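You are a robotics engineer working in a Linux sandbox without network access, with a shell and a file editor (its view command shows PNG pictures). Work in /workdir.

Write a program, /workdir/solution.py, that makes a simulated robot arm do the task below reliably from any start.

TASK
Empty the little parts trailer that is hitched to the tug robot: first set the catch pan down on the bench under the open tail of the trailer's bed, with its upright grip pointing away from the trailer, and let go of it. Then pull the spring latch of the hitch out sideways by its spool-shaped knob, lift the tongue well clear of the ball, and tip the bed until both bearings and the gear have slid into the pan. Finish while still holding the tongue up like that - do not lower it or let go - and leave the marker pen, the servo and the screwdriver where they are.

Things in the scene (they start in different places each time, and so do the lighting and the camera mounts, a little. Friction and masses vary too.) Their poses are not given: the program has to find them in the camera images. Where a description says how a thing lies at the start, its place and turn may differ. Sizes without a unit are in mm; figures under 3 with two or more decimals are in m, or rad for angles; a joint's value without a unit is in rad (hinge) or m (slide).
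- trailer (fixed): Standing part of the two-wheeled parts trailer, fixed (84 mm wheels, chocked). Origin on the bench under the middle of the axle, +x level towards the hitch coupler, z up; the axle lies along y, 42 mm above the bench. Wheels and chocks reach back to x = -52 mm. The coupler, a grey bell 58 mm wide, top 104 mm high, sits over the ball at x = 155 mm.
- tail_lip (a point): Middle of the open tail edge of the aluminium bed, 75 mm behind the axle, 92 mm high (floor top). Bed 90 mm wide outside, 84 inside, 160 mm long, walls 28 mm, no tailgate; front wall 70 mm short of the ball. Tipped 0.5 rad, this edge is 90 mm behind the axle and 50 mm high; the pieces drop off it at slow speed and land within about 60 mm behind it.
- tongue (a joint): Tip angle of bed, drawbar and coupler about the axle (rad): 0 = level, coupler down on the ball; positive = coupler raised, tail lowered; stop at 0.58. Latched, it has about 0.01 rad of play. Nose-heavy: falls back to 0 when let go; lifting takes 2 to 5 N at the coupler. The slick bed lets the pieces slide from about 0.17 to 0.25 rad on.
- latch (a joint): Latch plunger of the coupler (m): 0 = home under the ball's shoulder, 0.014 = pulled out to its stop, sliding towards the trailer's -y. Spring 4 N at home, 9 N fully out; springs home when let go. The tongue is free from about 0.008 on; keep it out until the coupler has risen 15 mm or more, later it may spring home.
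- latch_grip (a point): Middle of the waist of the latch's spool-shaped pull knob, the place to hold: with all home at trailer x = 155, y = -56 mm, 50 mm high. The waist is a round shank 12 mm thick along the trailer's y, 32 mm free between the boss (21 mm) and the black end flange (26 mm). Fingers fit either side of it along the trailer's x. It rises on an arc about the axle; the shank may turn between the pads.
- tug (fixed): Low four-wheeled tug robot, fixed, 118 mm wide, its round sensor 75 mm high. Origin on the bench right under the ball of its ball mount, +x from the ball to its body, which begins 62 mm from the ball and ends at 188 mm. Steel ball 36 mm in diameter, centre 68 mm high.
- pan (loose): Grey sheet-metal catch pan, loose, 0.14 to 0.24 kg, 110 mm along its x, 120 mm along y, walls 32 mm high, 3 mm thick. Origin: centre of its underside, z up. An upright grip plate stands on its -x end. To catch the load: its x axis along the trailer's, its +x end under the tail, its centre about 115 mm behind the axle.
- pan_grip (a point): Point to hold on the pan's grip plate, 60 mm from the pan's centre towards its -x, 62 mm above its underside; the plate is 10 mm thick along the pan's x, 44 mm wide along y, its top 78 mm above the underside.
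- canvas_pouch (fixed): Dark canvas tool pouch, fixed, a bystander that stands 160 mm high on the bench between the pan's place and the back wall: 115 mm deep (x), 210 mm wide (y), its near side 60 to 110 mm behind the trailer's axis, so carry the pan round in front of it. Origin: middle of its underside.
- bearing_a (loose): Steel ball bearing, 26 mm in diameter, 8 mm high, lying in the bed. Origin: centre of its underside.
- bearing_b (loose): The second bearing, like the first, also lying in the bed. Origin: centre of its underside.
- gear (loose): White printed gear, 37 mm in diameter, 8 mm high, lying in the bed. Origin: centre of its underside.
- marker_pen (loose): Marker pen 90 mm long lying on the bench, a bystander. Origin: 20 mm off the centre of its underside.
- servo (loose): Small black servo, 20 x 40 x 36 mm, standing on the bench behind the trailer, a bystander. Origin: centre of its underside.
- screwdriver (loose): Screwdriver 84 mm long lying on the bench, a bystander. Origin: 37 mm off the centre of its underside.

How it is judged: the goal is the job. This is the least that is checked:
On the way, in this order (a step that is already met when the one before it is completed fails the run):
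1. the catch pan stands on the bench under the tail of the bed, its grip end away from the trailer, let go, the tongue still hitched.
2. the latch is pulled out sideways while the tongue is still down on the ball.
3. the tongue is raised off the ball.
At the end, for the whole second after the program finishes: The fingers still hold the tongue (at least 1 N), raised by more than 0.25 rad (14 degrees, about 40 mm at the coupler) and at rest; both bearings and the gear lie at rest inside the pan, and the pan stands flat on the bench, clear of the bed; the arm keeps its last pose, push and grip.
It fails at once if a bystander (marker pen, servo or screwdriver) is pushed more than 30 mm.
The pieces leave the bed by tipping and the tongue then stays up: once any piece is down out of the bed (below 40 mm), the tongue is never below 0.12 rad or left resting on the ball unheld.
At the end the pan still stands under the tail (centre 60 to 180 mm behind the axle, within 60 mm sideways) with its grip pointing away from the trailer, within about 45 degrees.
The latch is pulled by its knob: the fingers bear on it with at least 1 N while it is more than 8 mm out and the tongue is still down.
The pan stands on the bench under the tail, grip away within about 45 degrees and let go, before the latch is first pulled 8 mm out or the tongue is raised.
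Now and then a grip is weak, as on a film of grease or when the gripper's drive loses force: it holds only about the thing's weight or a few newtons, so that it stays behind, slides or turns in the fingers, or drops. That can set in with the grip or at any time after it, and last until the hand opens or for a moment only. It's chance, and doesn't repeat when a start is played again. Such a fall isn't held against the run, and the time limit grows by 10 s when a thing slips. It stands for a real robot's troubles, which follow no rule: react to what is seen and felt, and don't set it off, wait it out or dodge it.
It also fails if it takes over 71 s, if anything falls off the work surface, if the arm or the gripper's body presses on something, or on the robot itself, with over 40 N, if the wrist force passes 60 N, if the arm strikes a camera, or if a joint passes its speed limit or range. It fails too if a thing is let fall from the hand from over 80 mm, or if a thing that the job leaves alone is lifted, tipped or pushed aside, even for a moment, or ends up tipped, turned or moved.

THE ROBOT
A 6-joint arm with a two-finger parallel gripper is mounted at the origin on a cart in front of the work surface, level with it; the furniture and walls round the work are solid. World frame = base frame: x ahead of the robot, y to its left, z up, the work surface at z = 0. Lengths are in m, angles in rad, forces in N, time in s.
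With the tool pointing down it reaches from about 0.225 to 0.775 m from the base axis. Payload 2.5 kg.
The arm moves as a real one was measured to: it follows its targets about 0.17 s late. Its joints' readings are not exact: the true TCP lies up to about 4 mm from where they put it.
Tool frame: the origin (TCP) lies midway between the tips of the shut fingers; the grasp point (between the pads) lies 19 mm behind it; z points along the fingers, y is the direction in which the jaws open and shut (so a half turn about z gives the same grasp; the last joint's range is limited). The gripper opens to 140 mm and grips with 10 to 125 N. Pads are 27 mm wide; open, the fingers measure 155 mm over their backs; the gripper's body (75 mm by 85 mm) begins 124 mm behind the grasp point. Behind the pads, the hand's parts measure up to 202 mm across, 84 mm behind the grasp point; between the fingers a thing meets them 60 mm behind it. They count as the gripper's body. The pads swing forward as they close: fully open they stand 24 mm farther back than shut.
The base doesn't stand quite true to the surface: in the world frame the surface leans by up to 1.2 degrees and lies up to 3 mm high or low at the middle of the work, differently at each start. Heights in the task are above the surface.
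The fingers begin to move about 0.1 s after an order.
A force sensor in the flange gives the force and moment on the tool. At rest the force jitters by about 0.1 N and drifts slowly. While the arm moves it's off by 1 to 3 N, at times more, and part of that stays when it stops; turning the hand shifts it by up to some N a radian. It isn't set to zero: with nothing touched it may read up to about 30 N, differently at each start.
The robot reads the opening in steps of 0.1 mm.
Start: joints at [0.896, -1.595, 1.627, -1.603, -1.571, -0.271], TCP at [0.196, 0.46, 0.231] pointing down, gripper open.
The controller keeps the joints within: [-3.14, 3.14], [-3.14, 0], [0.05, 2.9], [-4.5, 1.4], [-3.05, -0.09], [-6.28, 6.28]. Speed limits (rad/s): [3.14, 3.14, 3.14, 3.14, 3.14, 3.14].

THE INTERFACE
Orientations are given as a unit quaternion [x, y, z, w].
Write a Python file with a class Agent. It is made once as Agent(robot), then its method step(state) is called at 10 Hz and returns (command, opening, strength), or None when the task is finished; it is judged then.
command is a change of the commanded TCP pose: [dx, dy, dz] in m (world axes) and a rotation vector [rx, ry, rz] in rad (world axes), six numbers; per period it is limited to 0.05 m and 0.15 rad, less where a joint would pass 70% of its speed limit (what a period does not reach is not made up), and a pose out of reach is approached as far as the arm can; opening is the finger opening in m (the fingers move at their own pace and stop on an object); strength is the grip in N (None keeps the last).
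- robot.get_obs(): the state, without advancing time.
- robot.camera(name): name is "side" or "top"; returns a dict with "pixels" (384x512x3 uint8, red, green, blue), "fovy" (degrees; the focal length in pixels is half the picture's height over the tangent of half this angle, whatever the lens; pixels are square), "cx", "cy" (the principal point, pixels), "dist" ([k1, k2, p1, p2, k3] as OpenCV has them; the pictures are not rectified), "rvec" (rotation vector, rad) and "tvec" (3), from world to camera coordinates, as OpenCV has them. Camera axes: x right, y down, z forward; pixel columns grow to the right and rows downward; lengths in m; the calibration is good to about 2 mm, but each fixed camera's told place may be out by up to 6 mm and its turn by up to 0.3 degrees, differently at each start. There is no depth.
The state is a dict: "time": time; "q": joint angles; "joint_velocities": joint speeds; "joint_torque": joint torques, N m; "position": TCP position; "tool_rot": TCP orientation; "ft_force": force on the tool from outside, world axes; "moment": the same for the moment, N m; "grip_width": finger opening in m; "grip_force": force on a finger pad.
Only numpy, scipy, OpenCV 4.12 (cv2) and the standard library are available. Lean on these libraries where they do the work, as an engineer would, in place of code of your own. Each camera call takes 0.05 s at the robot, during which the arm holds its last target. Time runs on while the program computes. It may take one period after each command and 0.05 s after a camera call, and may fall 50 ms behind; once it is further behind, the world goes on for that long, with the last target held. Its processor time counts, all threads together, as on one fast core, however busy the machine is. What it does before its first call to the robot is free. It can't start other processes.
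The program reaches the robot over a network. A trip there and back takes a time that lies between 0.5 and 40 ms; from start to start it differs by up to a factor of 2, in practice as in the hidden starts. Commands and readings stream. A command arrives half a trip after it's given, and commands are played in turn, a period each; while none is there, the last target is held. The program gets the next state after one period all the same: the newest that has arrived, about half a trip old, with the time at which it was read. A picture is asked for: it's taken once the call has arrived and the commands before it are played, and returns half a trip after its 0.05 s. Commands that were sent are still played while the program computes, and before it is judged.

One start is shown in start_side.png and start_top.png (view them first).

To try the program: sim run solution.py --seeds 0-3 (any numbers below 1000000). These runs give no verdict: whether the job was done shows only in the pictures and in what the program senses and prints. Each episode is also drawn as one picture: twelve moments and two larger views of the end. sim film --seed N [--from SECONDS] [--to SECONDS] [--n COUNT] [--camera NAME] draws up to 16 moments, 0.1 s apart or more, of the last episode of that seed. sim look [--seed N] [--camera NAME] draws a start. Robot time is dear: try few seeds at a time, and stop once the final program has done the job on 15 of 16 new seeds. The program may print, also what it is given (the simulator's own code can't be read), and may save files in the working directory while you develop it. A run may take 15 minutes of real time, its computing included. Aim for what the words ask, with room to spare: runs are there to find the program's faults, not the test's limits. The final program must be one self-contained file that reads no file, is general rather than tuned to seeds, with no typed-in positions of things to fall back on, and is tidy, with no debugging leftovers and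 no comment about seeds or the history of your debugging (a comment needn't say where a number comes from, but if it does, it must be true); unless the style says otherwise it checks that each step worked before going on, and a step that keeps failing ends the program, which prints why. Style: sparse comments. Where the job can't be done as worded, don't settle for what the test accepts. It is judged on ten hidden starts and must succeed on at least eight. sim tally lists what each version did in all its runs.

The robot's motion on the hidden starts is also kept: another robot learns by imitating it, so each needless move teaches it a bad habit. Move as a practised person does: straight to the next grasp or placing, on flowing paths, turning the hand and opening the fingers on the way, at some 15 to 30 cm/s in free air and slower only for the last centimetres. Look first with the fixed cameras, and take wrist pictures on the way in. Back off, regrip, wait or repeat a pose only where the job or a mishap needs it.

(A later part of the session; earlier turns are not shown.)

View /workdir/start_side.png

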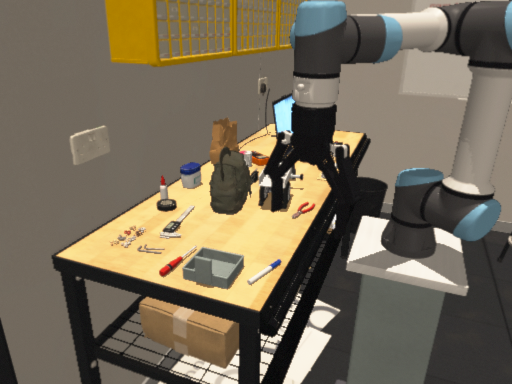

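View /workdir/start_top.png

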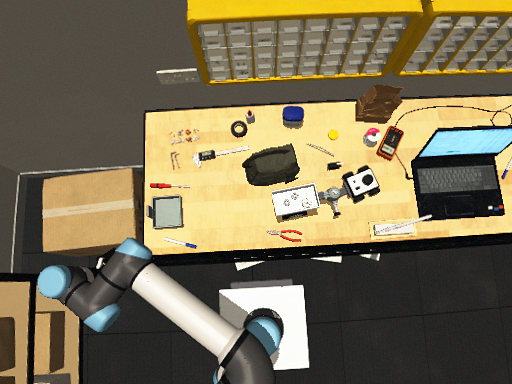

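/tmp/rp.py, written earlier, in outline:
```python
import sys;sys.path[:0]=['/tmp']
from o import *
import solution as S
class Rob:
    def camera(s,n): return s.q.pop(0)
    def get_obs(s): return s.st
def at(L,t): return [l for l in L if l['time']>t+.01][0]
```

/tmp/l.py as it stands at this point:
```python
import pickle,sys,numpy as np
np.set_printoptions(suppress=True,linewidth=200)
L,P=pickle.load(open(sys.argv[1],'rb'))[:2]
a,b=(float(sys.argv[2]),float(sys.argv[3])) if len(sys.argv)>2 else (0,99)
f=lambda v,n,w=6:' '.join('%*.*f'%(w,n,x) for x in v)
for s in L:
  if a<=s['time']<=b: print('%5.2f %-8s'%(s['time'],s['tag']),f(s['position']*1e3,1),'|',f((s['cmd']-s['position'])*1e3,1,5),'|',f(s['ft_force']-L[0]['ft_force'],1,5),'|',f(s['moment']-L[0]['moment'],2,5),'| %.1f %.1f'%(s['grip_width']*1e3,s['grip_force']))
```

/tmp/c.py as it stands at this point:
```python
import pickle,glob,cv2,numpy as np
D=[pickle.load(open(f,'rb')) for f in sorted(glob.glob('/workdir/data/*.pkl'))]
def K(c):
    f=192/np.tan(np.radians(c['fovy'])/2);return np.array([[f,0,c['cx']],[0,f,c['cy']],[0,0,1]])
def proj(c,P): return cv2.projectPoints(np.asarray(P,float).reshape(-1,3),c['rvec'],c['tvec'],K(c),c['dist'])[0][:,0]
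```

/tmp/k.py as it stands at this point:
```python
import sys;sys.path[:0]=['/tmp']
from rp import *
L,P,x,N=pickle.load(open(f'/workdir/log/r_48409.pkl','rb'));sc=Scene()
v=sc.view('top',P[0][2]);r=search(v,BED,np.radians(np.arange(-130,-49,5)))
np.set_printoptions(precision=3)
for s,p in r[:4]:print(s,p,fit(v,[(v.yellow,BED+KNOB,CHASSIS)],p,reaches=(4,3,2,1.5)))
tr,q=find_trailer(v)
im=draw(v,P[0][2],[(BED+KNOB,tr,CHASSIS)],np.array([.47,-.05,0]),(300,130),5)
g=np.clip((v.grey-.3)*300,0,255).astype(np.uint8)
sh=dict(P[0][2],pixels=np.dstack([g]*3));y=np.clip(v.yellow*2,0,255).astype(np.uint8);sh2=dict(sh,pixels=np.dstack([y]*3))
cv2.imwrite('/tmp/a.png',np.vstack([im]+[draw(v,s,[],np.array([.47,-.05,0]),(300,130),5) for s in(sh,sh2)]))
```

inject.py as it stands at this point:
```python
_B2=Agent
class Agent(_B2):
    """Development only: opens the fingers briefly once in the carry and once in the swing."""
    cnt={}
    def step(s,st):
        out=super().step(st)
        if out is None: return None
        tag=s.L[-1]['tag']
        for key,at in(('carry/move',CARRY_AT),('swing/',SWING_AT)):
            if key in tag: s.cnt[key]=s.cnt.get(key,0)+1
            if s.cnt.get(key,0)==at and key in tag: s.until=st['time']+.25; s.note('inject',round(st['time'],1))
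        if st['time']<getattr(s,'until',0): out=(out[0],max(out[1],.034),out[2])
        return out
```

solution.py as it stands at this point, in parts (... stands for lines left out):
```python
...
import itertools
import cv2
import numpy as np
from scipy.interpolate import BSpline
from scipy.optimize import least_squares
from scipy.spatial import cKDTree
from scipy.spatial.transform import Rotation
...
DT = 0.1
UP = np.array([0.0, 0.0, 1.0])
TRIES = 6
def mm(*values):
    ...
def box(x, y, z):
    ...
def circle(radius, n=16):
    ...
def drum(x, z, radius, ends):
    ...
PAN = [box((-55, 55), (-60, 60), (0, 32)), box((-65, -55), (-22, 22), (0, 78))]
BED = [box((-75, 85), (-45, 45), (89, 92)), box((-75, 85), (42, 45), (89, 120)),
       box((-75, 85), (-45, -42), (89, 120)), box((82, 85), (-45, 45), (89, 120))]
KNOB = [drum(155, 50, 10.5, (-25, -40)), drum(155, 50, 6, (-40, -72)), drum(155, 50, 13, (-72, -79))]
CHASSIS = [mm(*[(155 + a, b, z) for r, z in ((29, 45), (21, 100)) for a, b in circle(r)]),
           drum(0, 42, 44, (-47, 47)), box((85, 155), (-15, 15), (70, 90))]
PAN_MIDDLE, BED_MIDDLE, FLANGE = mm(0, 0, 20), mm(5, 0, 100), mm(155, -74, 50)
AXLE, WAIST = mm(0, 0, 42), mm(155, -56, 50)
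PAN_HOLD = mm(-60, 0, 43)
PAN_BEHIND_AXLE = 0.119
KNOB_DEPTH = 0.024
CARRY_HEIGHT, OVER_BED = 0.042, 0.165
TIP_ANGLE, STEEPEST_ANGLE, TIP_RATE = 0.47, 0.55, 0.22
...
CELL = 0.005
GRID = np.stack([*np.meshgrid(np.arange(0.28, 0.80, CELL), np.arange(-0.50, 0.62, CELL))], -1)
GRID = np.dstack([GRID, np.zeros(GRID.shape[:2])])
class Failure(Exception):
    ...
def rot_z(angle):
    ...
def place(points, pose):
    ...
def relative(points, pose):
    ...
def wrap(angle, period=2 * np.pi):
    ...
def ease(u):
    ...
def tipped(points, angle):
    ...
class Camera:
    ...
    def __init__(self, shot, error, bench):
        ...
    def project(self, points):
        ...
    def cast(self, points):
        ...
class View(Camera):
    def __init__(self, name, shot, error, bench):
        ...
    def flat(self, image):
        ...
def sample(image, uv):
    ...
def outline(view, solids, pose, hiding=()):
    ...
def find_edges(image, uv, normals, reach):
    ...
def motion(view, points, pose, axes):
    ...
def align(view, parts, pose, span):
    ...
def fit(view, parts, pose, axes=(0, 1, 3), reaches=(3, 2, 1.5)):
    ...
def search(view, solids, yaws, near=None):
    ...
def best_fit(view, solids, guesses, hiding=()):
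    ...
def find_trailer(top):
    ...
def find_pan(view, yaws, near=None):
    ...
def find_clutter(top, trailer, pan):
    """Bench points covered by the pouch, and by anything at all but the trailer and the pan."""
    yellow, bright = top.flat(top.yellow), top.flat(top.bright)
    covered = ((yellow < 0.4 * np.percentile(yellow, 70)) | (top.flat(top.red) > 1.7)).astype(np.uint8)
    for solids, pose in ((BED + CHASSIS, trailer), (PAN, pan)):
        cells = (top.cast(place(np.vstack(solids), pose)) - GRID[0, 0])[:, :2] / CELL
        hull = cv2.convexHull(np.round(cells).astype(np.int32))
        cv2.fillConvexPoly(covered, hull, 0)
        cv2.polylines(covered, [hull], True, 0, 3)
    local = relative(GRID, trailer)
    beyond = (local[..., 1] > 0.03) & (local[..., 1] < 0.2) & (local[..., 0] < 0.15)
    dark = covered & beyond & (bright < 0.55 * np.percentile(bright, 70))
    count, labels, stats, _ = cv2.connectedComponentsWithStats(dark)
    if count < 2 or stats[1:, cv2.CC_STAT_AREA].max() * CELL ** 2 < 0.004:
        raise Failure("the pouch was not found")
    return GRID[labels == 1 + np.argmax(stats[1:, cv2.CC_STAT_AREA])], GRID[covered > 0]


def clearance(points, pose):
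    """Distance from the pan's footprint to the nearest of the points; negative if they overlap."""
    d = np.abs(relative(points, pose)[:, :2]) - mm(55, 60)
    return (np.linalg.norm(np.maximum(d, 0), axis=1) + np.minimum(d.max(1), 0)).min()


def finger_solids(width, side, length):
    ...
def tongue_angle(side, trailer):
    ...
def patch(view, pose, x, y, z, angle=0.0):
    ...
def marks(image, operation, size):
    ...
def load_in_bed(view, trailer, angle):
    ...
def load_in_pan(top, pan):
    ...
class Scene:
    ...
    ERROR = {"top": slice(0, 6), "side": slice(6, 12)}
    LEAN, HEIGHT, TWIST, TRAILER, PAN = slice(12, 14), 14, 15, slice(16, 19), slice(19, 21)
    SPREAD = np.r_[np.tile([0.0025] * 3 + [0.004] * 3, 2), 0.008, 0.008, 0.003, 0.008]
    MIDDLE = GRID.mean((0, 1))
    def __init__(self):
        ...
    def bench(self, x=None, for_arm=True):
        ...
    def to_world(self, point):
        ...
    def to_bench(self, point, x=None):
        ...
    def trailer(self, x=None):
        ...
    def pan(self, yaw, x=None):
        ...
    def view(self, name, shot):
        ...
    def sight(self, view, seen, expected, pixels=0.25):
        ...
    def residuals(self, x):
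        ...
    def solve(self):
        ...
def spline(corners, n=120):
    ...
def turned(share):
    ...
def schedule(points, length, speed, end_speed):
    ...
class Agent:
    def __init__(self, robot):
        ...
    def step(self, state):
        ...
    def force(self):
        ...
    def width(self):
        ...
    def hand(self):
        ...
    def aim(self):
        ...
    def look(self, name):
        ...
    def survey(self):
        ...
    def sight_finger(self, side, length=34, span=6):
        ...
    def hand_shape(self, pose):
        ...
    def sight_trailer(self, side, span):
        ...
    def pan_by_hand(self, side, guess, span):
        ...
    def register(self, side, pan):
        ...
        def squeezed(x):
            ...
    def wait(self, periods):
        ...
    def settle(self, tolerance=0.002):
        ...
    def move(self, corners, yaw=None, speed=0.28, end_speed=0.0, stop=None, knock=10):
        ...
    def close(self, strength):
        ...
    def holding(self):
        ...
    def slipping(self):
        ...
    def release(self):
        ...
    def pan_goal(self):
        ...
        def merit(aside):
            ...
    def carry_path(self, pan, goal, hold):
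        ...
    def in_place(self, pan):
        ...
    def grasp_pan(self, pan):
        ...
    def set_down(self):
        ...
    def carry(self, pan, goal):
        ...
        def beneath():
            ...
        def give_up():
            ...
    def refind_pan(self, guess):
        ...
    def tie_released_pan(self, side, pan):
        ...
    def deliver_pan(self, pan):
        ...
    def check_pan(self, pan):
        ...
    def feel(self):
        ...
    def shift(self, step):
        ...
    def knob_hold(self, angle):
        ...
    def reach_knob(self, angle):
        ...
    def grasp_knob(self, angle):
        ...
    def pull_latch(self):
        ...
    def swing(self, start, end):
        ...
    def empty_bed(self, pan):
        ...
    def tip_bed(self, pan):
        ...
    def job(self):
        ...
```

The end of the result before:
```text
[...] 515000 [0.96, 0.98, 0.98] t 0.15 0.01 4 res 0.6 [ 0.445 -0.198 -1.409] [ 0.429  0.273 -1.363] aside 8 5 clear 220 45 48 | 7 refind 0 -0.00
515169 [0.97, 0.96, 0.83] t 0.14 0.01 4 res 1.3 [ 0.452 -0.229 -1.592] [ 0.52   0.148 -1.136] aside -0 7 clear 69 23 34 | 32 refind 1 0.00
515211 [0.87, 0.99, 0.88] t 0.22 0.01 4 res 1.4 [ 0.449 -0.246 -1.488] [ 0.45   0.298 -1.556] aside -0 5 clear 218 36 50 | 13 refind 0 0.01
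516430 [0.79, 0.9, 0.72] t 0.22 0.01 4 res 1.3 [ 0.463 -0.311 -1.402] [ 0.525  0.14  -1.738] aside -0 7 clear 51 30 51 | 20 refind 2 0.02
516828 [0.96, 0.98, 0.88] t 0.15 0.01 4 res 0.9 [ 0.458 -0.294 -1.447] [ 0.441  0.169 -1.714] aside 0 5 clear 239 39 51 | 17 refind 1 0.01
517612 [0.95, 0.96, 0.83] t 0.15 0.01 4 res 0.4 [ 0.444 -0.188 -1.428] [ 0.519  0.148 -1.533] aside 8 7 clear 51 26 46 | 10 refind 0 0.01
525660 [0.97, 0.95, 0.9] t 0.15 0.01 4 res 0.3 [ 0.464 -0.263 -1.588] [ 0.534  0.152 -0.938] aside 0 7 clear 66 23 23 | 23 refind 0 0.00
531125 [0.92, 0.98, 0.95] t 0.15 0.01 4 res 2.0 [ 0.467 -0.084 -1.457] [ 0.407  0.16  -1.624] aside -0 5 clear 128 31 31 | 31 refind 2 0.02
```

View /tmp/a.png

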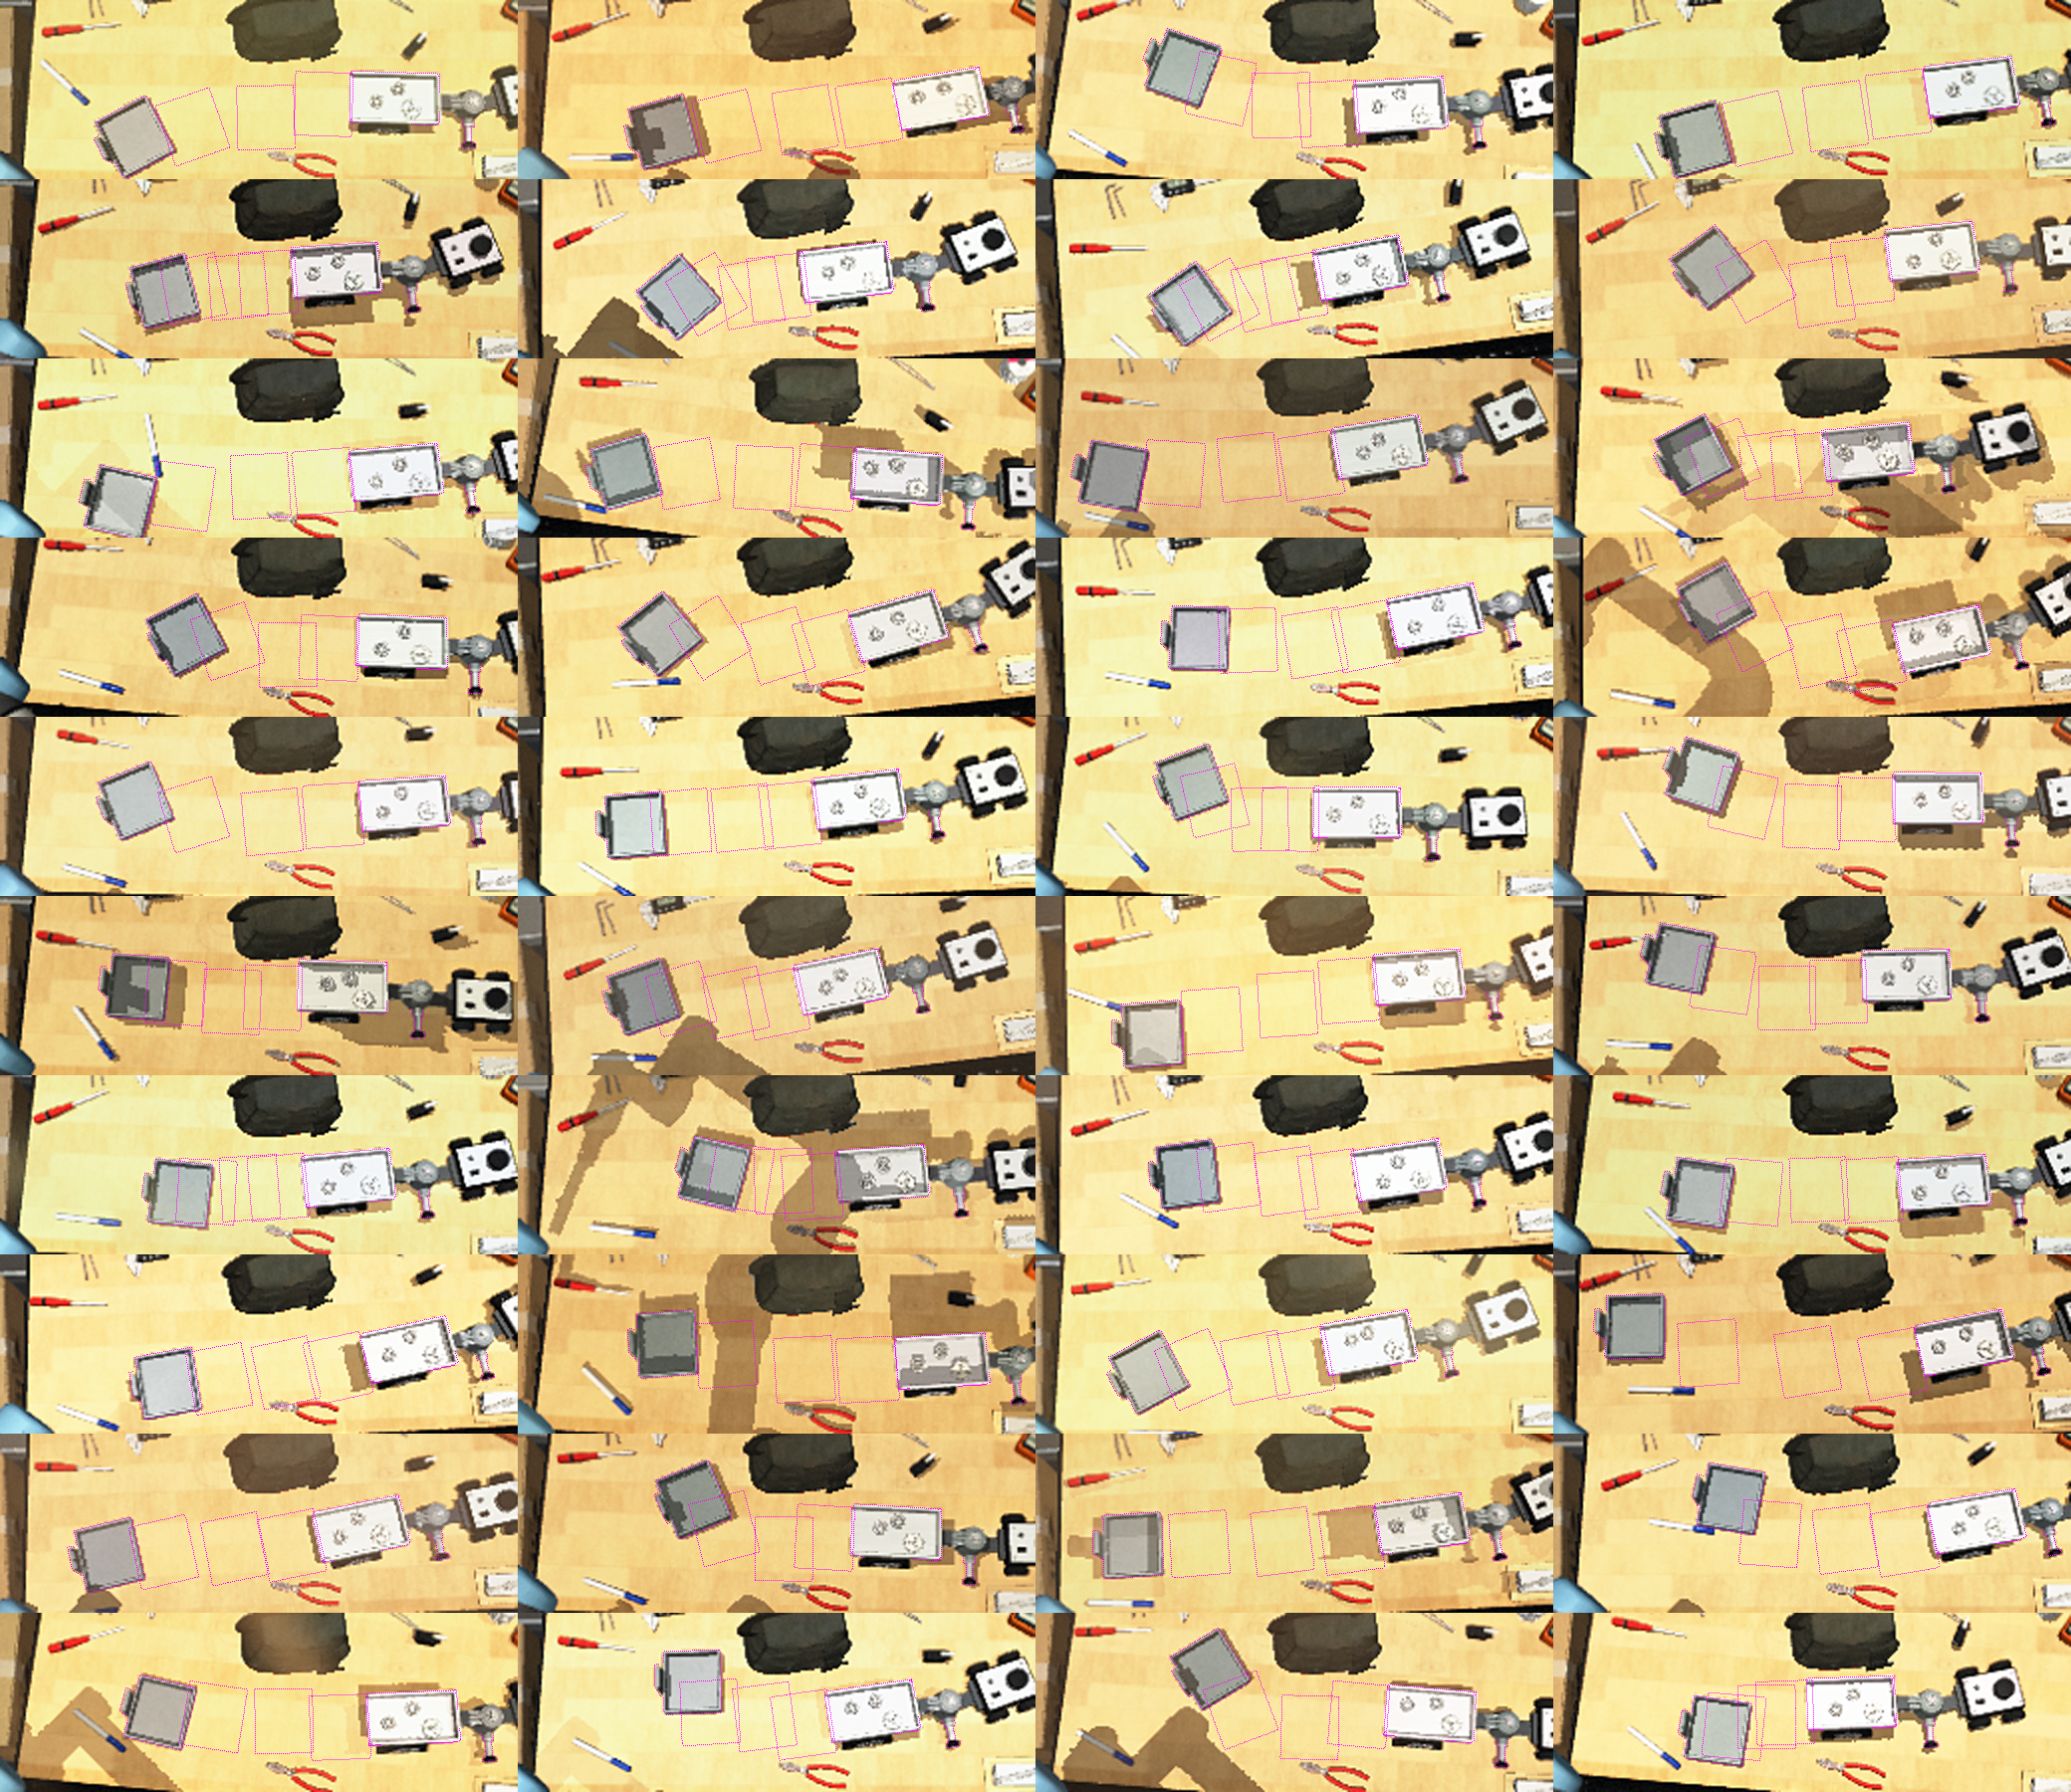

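```bash
cd /workdir; python3 - <<'E'
s=open('solution.py').read()
def rep(a,b,n=1):
    global s
    assert s.count(a)==n,(a,s.count(a))
    s=s.replace(a,b)
rep('''    covered = ((yellow < 0.4 * np.percentile(yellow, 70)) | (top.flat(top.red) > 1.7)).astype(np.uint8)
''','''    yellow, bright = yellow / np.percentile(yellow, 70), bright / np.percentile(bright, 70)
    covered = ((yellow < 0.4) | (yellow + bright < 0.9) | (top.flat(top.red) > 1.7)).astype(np.uint8)
''')
rep('''(local[..., 1] < 0.2) & (local[..., 0] < 0.15)
    dark = covered & beyond & (bright < 0.55 * np.percentile(bright, 70))''','''(local[..., 1] < 0.25) & (local[..., 0] < 0.15) & (local[..., 0] > -0.45)
    dark = covered & beyond & (bright < 0.55)''')
open('solution.py','w').write(s)
E
cat > /tmp/k.py <<'E'
import sys,glob;sys.path[:0]=['/tmp']
from rp import *
ims=[];A=[]
for f in sorted(glob.glob('/workdir/data/*.pkl')):
    d=pickle.load(open(f,'rb'));sc=Scene();v=sc.view('top',d['top']);tr,_=find_trailer(v);pan,_=find_pan(v,tr[3]+np.radians(np.arange(-80,81,10)))
    po,ev=find_clutter(v,tr,pan);A.append((len(po),round(po[:,0].min(),3)))
    im=np.dstack([sample(np.ascontiguousarray(d['top']['pixels'][...,k]),v.project(GRID)) for k in(2,1,0)])
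    for p,c in((ev,(0,0,255)),(po,(255,0,255))):
        ij=((p-GRID[0,0])/CELL).round().astype(int);im[ij[:,1],ij[:,0]]=c
    ims.append(im.transpose(1,0,2)[::-1,::-1])
print(sorted(A))
cv2.imwrite('/tmp/a.png',np.vstack([np.hstack(ims[i:i+8]) for i in range(0,64,8)]))
E
python3 /tmp/k.py; ls -tr data | tail -40 | awk '{printf "%d:%s ", 99+NR,$1}'
```

View /tmp/a.png

```text
[(444, np.float64(0.55)), (796, np.float64(0.55)), (841, np.float64(0.545)), (911, np.float64(0.54)), (923, np.float64(0.535)), (976, np.float64(0.545)), (1003, np.float64(0.545)), (1035, np.float64(0.54)), (1037, np.float64(0.545)), (1041, np.float64(0.545)), (1046, np.float64(0.545)), (1071, np.float64(0.545)), (1084, np.float64(0.54)), (1086, np.float64(0.545)), (1090, np.float64(0.54)), (1090, np.float64(0.545)), (1107, np.float64(0.54)), (1109, np.float64(0.54)), (1113, np.float64(0.535)), (1117, np.float64(0.54)), (1119, np.float64(0.54)), (1128, np.float64(0.545)), (1131, np.float64(0.54)), (1134, np.float64(0.54)), (1142, np.float64(0.54)), (1142, np.float64(0.545)), (1143, np.float64(0.545)), (1149, np.float64(0.535)), (1150, np.float64(0.545)), (1152, np.float64(0.54)), (1153, np.float64(0.545)), (1153, np.float64(0.55)), (1153, np.float64(0.55)), (1154, np.float64(0.54)), (1155, np.float64(0.54)), (1156, np.float64(0.54)), (1156, np.float64(0.545)), (1156, np.float64(0.55)), (1160, np.float64(0.55)), (1161, np.float64(0.545)), (1163, np.float64(0.535)), (1163, np.float64(0.55)), (1164, np.float64(0.535)), (1165, np.float64(0.54)), (1165, np.float64(0.55)), (1165, np.float64(0.55)), (1166, np.float64(0.545)), (1167, np.float64(0.55)), (1169, np.float64(0.55)), (1170, np.float64(0.55)), (1171, np.float64(0.54)), (1173, np.float64(0.54)), (1173, np.float64(0.55)), (1175, np.float64(0.54)), (1176, np.float64(0.545)), (1177, np.float64(0.545)), (1179, np.float64(0.54)), (1179, np.float64(0.545)), (1179, np.float64(0.55)), (1180, np.float64(0.545)), (1189, np.float64(0.545)), (1190, np.float64(0.53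)), (1194, np.float64(0.535)), (1195, np.float64(0.54))]
100:503695.pkl 101:506674.pkl 102:510845.pkl 103:517612.pkl 104:485225.pkl 105:510334.pkl 106:508677.pkl 107:499455.pkl 108:516430.pkl 109:494962.pkl 110:503784.pkl 111:512497.pkl 112:515169.pkl 113:499372.pkl 114:491298.pkl 115:508369.pkl 116:513017.pkl 117:492592.pkl 118:507813.pkl 119:509507.pkl 120:496758.pkl 121:504183.pkl 122:488372.pkl 123:494513.pkl 124:531125.pkl 125:483465.pkl 126:496644.pkl 127:493390.pkl 128:486887.pkl 129:513376.pkl 130:486447.pkl 131:487315.pkl 132:498403.pkl 133:515211.pkl 134:485075.pkl 135:516828.pkl 136:485874.pkl 137:500701.pkl 138:515000.pkl 139:525660.pkl
```

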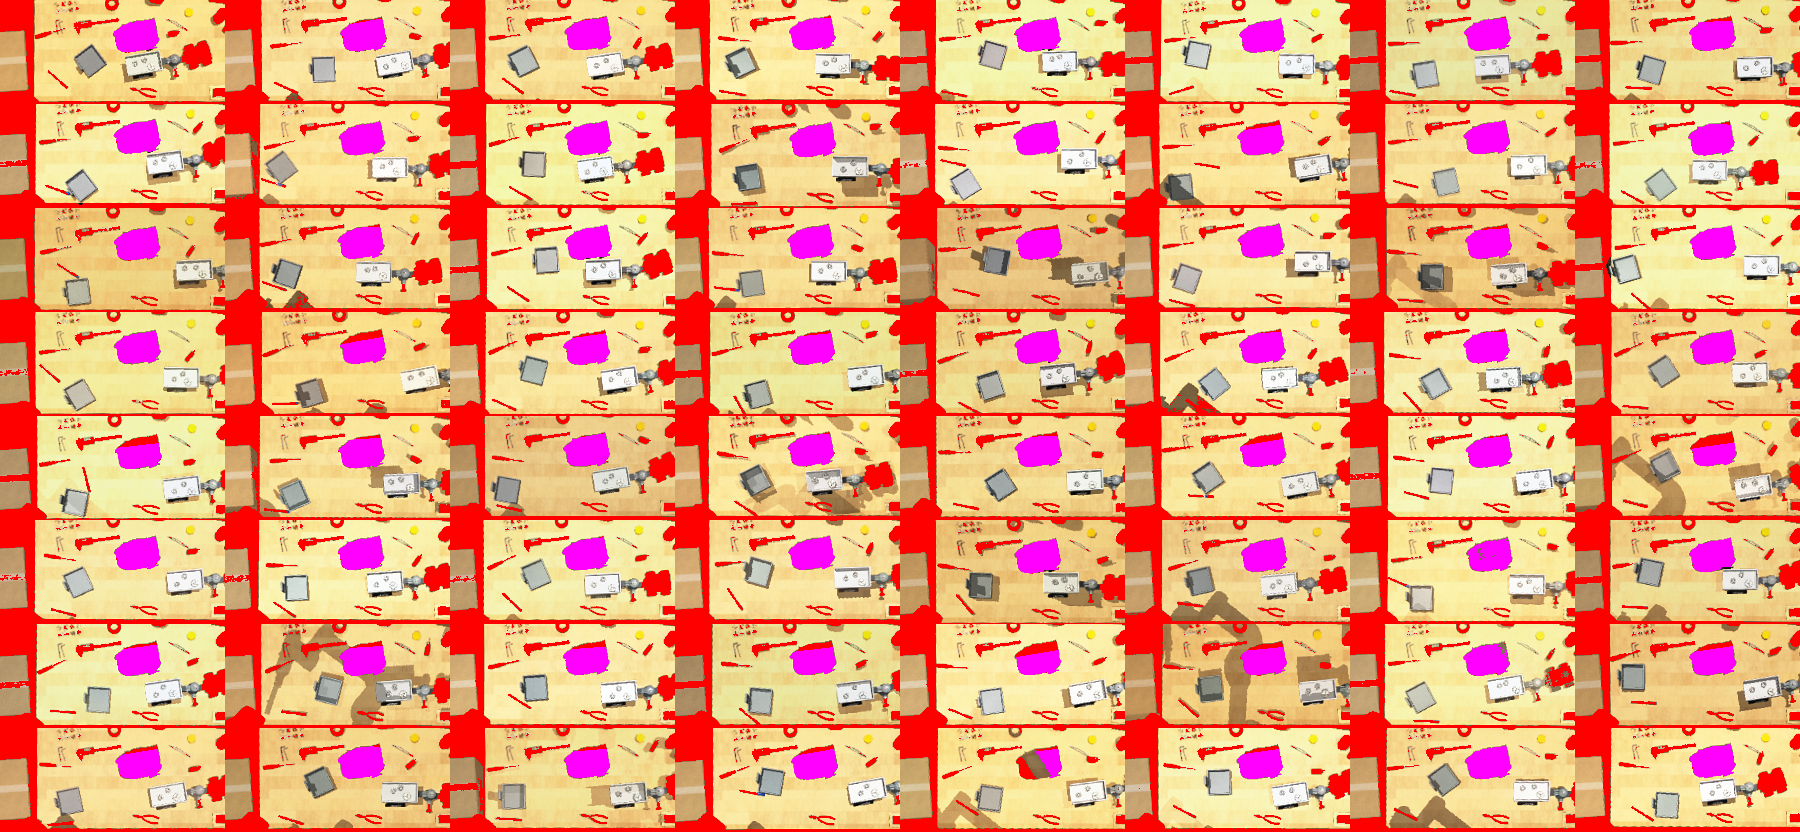

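```bash
cd /workdir; python3 - <<'E'
s=open('solution.py').read()
def rep(a,b,n=1):
    global s
    assert s.count(a)==n,(a,s.count(a))
    s=s.replace(a,b)
i=s.index('    count, labels, stats');j=s.index('def clearance')
s=s[:i]+'''    # Glare can split the pouch, so it is taken as the hull of all large dark patches.
    large = [c for c in cv2.findContours(dark, cv2.RETR_EXTERNAL, cv2.CHAIN_APPROX_SIMPLE)[0]
             if cv2.contourArea(c) * CELL ** 2 > 0.0012]
    if not large:
        raise Failure("the pouch was not found")
    pouch = cv2.fillConvexPoly(np.zeros_like(dark), cv2.convexHull(np.vstack(large)), 1)
    return GRID[pouch > 0], GRID[covered > 0]


'''+s[j:]
rep('(local[..., 0] < 0.15) & (local[..., 0] > -0.45)','(local[..., 0] < 0.15) & (local[..., 0] > -0.42)')
open('solution.py','w').write(s)
E
python3 /tmp/k.py | cut -c1-300; sed -i "s/st\['time'\]+.25/st['time']+.55/" inject.py
for v in "99 8" "99 15" "99 23"; do set -- $v; (cat solution.py devtail.py; echo "CARRY_AT=$1;SWING_AT=$2"; cat inject.py) > dev_s$2.py; done
sim run dev_s8.py --seeds 132 ; sim run dev_s15.py --seeds 102 ;  sim run dev_s23.py --seeds 21; cp /tmp/a.png /tmp/b.png
```

View /tmp/b.png

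```text
[(854, np.float64(0.55)), (910, np.float64(0.545)), (983, np.float64(0.54)), (996, np.float64(0.535)), (1047, np.float64(0.545)), (1071, np.float64(0.545)), (1105, np.float64(0.545)), (1106, np.float64(0.545)), (1110, np.float64(0.54)), (1114, np.float64(0.545)), (1127, np.float64(0.545)), (1131, np
seed 132: ran (11.17 s, 0.17 s of it while the program computed)
  peaks (forces smoothed over 0.04 s; joint_speed as a share of its limit): {'wrist_N': 36.47, 'joint_speed': 0.2}
  printed:
    Stopped: the pan could not be set down under the tail
    log 49840 {'w': [9.5, 46.1, 46.1, 46.1, 46.1], 'aside': [8], 'pan': [[-101.0, 7.0, -0.01], [-89.0, 9.0, -0.03], [-89.0, 9.0, -0.03], [-89.0, 9.0, -0.03], [-89.0, 9.0, -0.04], [-89.0, 9.0, -0.04]]} ang [] slow [(0.0, 0.17)]
seed 132 drawn, picture: /workdir/pics/film_92_132.png
1 run
seed 102: ran (18.59 s, 0.25 s of it while the program computed)
  peaks (forces smoothed over 0.04 s; joint_speed as a share of its limit): {'wrist_N': 25.33, 'joint_speed': 0.29}
  printed:
    log 50369 {'w': [9.5, 11.2], 'aside': [-10], 'pan': [[-118.0, -7.0, 0.01], [-117.0, -7.0, 0.01]], 'inject': [13.5]} ang [0.34, 0.44, 0.44, 0.44, 0.44, 0.44] slow [(0.0, 0.15), (3.6, 0.1)]
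seed 102 drawn, picture: /workdir/pics/film_93_102.png
1 run
seed 21: ran (17.65 s, 0.35 s of it while the program computed)
  peaks (forces smoothed over 0.04 s; joint_speed as a share of its limit): {'wrist_N': 20.36, 'joint_speed': 0.33}
  printed:
    log 52625 {'w': [9.5, 11.3], 'aside': [-12], 'pan': [[-119.0, -14.0, 0.04], [-115.0, -13.0, 0.01]], 'inject': [14.5]} ang [0.43, 0.44, 0.45, 0.45, 0.45] slow [(0.0, 0.24), (3.5, 0.1)]
seed 21 drawn, picture: /workdir/pics/film_94_21.png
1 run
```

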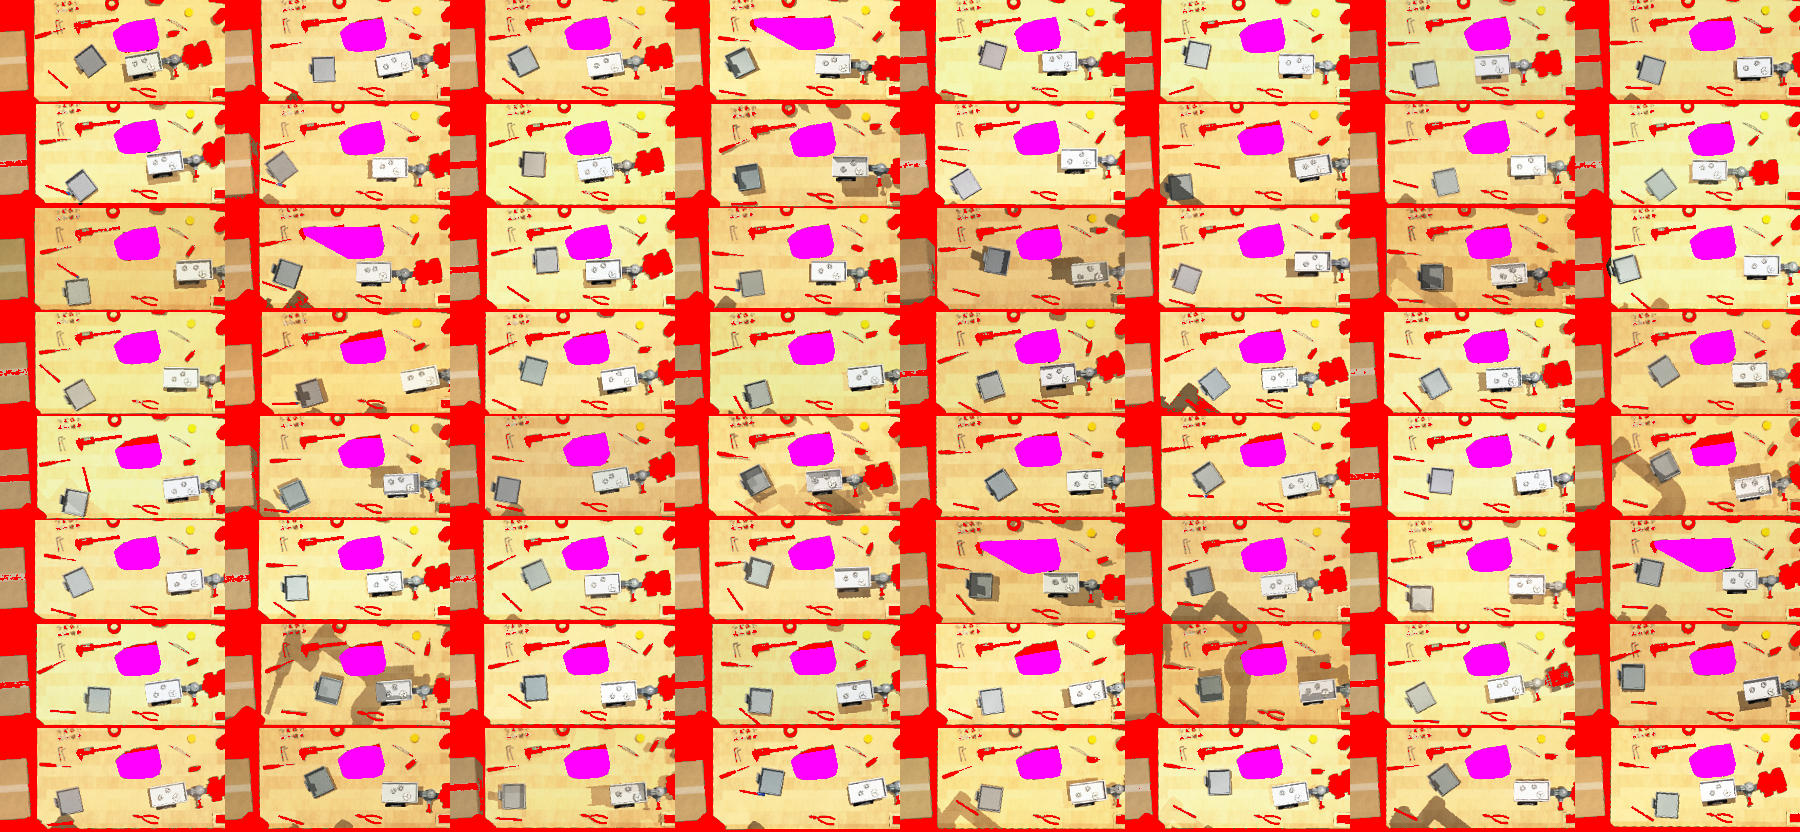

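```bash
cd /workdir; python3 /tmp/l.py log/r_49840.pkl 4.5 9; python3 /tmp/l.py log/r_50369.pkl 13.2 15
cat > /tmp/k2.py <<'E'
import sys;sys.path[:0]=['/tmp']
from rp import *
L,P,x,N=pickle.load(open(f'/workdir/log/r_49840.pkl','rb'));sc=Scene();sc.x=P[3][4];tr=sc.trailer()
g=np.r_[place(mm(-119,8,0),tr),tr[3]]
ims=[draw(sc.view(P[i][1],P[i][2]),P[i][2],[(PAN,g,())]*k,g[:3],(70,60),9) for i,k in((0,1),(3,1),(3,0),(2,0),(4,0),(5,0))]
cv2.imwrite('/tmp/a.png',np.vstack([np.hstack(ims[:3]),np.hstack(ims[3:])]));print(sc.to_world(place(PAN_HOLD,g)),P[2][3]['position'],sc.to_bench(P[2][3]['position']))
E
python3 /tmp/k2.py
```

View /tmp/a.png

```text
 4.57 carry/move          455.5  161.0   85.3 | -29.0 -57.3  -0.0 |   0.5  -0.4  -2.3 |  0.11  0.04  0.04 | 9.5 16.6
 4.67 carry/move          444.4  140.2   85.4 | -27.1 -58.5  -0.1 |   0.6   0.6  -1.0 |  0.11  0.04  0.02 | 9.5 16.6
 4.77 carry/move          434.3  118.9   85.4 | -25.6 -59.3  -0.1 |   0.8  -0.4  -1.4 |  0.10  0.01  0.01 | 9.5 16.5
 4.87 carry/move          424.7   97.2   85.5 | -24.1 -59.9  -0.0 |  -0.4  -0.3  -2.2 |  0.11  0.01  0.02 | 9.5 16.5
 4.97 carry/move          415.7   75.3   85.5 | -22.0 -60.7   0.0 |  -0.5  -1.1  -1.4 |  0.08  0.03  0.02 | 9.5 16.5
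 5.07 carry/move          407.3   53.1   85.5 | -18.6 -60.7   0.1 |   0.5  -1.9  -2.1 |  0.08  0.03  0.01 | 9.5 16.5
 5.17 carry/move          399.8   30.7   85.5 | -12.5 -57.5   0.1 |   1.3  -0.3  -2.7 |  0.09  0.03  0.02 | 9.5 16.5
 5.27 carry/move          393.7    8.7   85.5 |  -2.0 -51.0  -0.0 |  -1.2   0.6  -2.3 |  0.02  0.06 -0.01 | 9.5 16.5
 5.37 carry/move          390.2  -11.8   85.6 |   6.9 -42.8  -2.2 |  -0.0   0.0  -1.9 |  0.01  0.12 -0.00 | 9.5 16.6
 5.47 carry/move          390.7  -29.5   85.4 |   9.6 -32.4  -8.0 |  -0.7  -2.4  -1.0 | -0.01  0.07 -0.00 | 9.5 16.6
 5.57 carry/move          394.2  -44.0   84.3 |   6.6 -18.7 -17.4 |  -0.2  -0.4  -1.8 | -0.04 -0.02 -0.02 | 9.5 16.6
 5.67 carry/move          397.8  -54.5   80.5 |   2.9  -8.2 -23.1 |   0.7  -1.5  -0.9 | -0.06 -0.05  0.03 | 9.5 16.6
 5.77 carry/move          399.7  -59.9   73.1 |   1.0  -2.9 -21.5 |   0.3  -1.4  -1.4 | -0.00 -0.04  0.02 | 9.5 16.6
 5.87 carry/move          400.4  -61.8   64.2 |   0.4  -1.0 -15.5 |   0.6  -0.7  -2.2 |  0.07 -0.03  0.02 | 9.5 16.6
 5.97 carry/set_down      400.5  -62.4   56.7 |   0.2  -0.4  -8.9 |   0.8  -0.9  -1.7 |  0.08 -0.01  0.03 | 9.5 16.5
 6.07 deliver_p/release   400.9  -62.7   52.1 |  -0.2  -0.0   0.3 |   2.3  -0.6   6.8 |  0.07 -0.29  0.04 | 9.5 17.5
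 6.17 deliver_p/release   401.3  -63.0   50.1 |  -0.6   0.2   2.3 |   3.2  -0.5   6.8 | -0.04 -0.48  0.08 | 9.5 17.6
 6.27 grasp_pan/move      400.7  -62.7   50.5 |   0.0  -0.0   5.3 |   0.7  -0.6   0.0 |  0.02 -0.01  0.01 | 27.7 0.0
 6.43 grasp_pan/move      400.7  -62.7   52.2 |   0.0   0.0  14.0 |   0.8  -0.5  -0.8 |  0.02 -0.03  0.02 | 32.0 0.0
 6.53 grasp_pan/move      400.6  -62.7   54.3 |   0.1  -0.0  29.0 |   0.6  -0.7  -0.8 |  0.02 -0.01  0.02 | 45.7 0.0
 6.63 grasp_pan/move      400.6  -62.7   60.7 |   0.2  -0.0  39.9 |   0.1  -1.5  -1.8 |  0.03 -0.03  0.01 | 46.0 0.0
 6.73 grasp_pan/move      400.8  -62.7   72.8 |  -0.0  -0.2  41.7 |   0.3  -0.8  -1.2 |  0.01 -0.01  0.01 | 46.0 0.0
 6.83 grasp_pan/move      401.0  -62.9   88.3 |  -0.1  -3.4  36.0 |  -0.2  -0.9   0.3 |  0.03 -0.02  0.01 | 46.0 0.0
 6.93 grasp_pan/move      401.2  -63.2  103.4 |   0.1 -10.5  23.5 |  -0.6  -1.1  -1.2 |  0.05 -0.03  0.01 | 46.0 0.0
 7.03 grasp_pan/move      401.2  -65.0  115.6 |   0.2 -14.9   5.6 |  -0.3  -0.1   0.2 |  0.07 -0.02  0.00 | 46.0 0.0
 7.13 grasp_pan/move      401.4  -69.6  122.5 |   0.1 -11.7 -15.8 |   1.9  -1.2   1.1 |  0.03 -0.02  0.04 | 46.0 0.0
 7.23 grasp_pan/move      401.7  -75.3  122.3 |  -0.1  -6.0 -34.1 |   0.7  -1.0   1.6 | -0.06 -0.00  0.02 | 46.0 0.0
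 7.33 grasp_pan/move      401.9  -79.2  114.2 |  -0.3  -2.2 -41.6 |   0.3  -1.3   0.5 | -0.06 -0.01  0.03 | 46.0 0.0
 7.43 grasp_pan/move      401.9  -80.8  100.0 |  -0.4  -0.6 -39.4 |  -0.2  -1.1   0.1 | -0.01 -0.02  0.01 | 46.0 0.0
 7.53 grasp_pan/move      401.8  -81.3   84.3 |   0.0   0.0   2.4 |  -3.9   3.7  26.5 |  2.70  1.49 -0.05 | 46.0 14.3
 7.63 deliver_p/release   401.5  -81.2   71.9 |   0.0   0.0   0.0 |   0.4  -1.6  -3.2 | -0.00  0.03  0.02 | 46.0 0.0
 7.73 grasp_pan/move      401.6  -81.2   75.7 |   0.4  -0.9  -6.0 |   0.7  -1.0   1.0 | -0.01 -0.02  0.01 | 46.0 0.0
 7.90 grasp_pan/move      401.7  -81.4   74.0 |   1.7  -3.6 -11.0 |   0.1  -0.9  -0.2 |  0.03  0.00  0.03 | 32.0 0.0
 8.00 grasp_pan/move      401.9  -81.8   71.3 |   3.2  -6.5 -16.1 |   0.2  -0.4   0.6 |  0.02  0.02  0.01 | 45.7 0.0
 8.10 grasp_pan/move      402.8  -83.6   66.8 |   3.5  -7.1 -17.3 |   0.5  -0.3   0.7 |  0.02  0.01 -0.00 | 46.0 0.0
 8.20 grasp_pan/move      404.1  -86.2   60.4 |   2.9  -5.9 -14.2 |   0.1  -1.2   0.2 | -0.01 -0.02  0.01 | 46.0 0.0
 8.30 grasp_pan/move      405.3  -88.7   54.2 |   1.9  -3.8  -9.1 |   0.3  -0.6  -1.0 | -0.02 -0.03  0.01 | 46.0 0.0
 8.40 grasp_pan/settle    406.3  -90.5   49.4 |   0.9  -2.0  -4.4 |  -0.3   5.4   4.5 |  1.73  0.48  0.08 | 46.0 2.7
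 8.50 close/close         406.8  -90.7   46.7 |   0.4  -1.8  -1.7 |  -2.9  11.3  11.5 |  4.02  1.16  0.18 | 46.1 6.3
 8.60 deliver_p/release   407.1  -90.8   45.6 |   0.1  -1.7  -0.6 |  -4.1  13.4  13.6 |  4.85  1.42  0.21 | 46.1 7.6
 8.70 grasp_pan/move      407.2  -89.9   45.3 |   0.4  -3.0  -0.2 |  -8.1  24.1  22.5 |  8.26  2.53  0.29 | 43.3 13.0
 8.87 close/close         407.2  -89.9   45.2 |   0.3  -3.0  -0.1 |  -9.6  24.7  24.4 |  8.48  2.90  0.29 | 43.3 13.4
 8.97 deliver_p/release   407.3  -90.9   45.1 |   0.2  -2.0   0.0 |  -5.3  15.7  13.8 |  5.45  1.76  0.24 | 46.1 8.6
13.23 swing/shift         417.8 -398.7   48.2 |  -1.0   2.1   9.0 |   8.3  -0.3  -4.8 | -0.74 -2.83 -0.02 | 10.5 29.8
13.33 swing/shift         417.8 -398.0   51.6 |  -1.1   2.3   8.9 |   8.9  -0.8  -6.0 | -0.86 -2.83 -0.04 | 10.5 29.6
13.43 swing/shift         417.7 -397.2   55.0 |  -1.1   2.5   8.8 |  10.1  -1.1  -5.9 | -0.84 -2.84 -0.04 | 10.5 29.6
13.53 swing/shift         417.7 -396.3   58.4 |  -1.1   2.7   8.7 |   9.1  -1.5  -4.8 | -0.93 -2.84 -0.03 | 10.5 29.5
13.63 swing/shift         417.7 -395.3   61.7 |  -1.1   2.9   8.7 |   8.3  -0.8  -5.2 | -0.93 -2.85 -0.03 | 10.5 29.4
13.73 swing/shift         417.4 -394.7   65.3 |  -0.9   3.5   8.3 |  -0.8   0.8  -0.4 |  0.07  0.12 -0.00 | 30.7 0.0
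13.83 swing/shift         416.6 -393.9   68.4 |  -0.2   3.8   8.4 |   0.7  -5.6  -2.4 | -2.02 -0.28  0.04 | 34.0 3.0
13.93 swing/shift         416.6 -393.0   71.8 |  -0.2   3.9   8.2 |   1.8  -6.8  -0.8 | -2.58 -0.23  0.02 | 34.0 3.8
14.03 swing/shift         416.5 -392.1   75.2 |  -0.1   4.0   8.0 |   1.3  -8.5  -1.5 | -2.97 -0.26  0.04 | 34.1 4.4
14.13 swing/shift         416.5 -391.1   78.4 |  -0.1   4.2   7.8 |   1.1  -8.5  -0.7 | -3.25 -0.20  0.04 | 34.1 4.7
14.23 swing/shift         416.4 -390.2   81.7 |  -0.1   4.0   6.9 |   0.8  -9.6  -0.2 | -3.41 -0.18  0.04 | 34.1 5.0
14.33 swing/shift         416.4 -391.9   86.1 |  -0.1   5.5   3.9 |   0.5 -23.8   3.0 | -8.53  0.09  0.15 | 23.5 28.3
14.43 swing/shift         416.4 -391.0   88.8 |  -0.1   4.0   2.0 |   0.8 -24.6   4.2 | -8.50 -0.03  0.11 | 23.5 28.2
14.53 empty_bed/shift     416.4 -390.5   90.7 |  -0.0   2.5   0.1 |   1.1 -21.5   4.1 | -7.68 -0.06  0.09 | 23.5 28.1
14.63 empty_bed/shift     416.3 -390.4   91.7 |   0.1   1.4  -1.0 |   0.9 -19.6   3.2 | -7.02  0.02  0.09 | 23.5 27.9
14.86 swing/shift         416.4 -390.7   92.0 |   0.1   1.2  -0.3 |   1.1 -16.4   1.7 | -5.82 -0.06  0.11 | 23.5 27.6
14.96 swing/shift         416.4 -391.0   91.9 |   0.1   1.4   1.6 |   0.7 -14.6   0.7 | -5.14 -0.08  0.11 | 22.6 38.8
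[ 0.4 -0.1  0. ] [0.5 0.2 0. ] [0.5 0.2 0. ]
```

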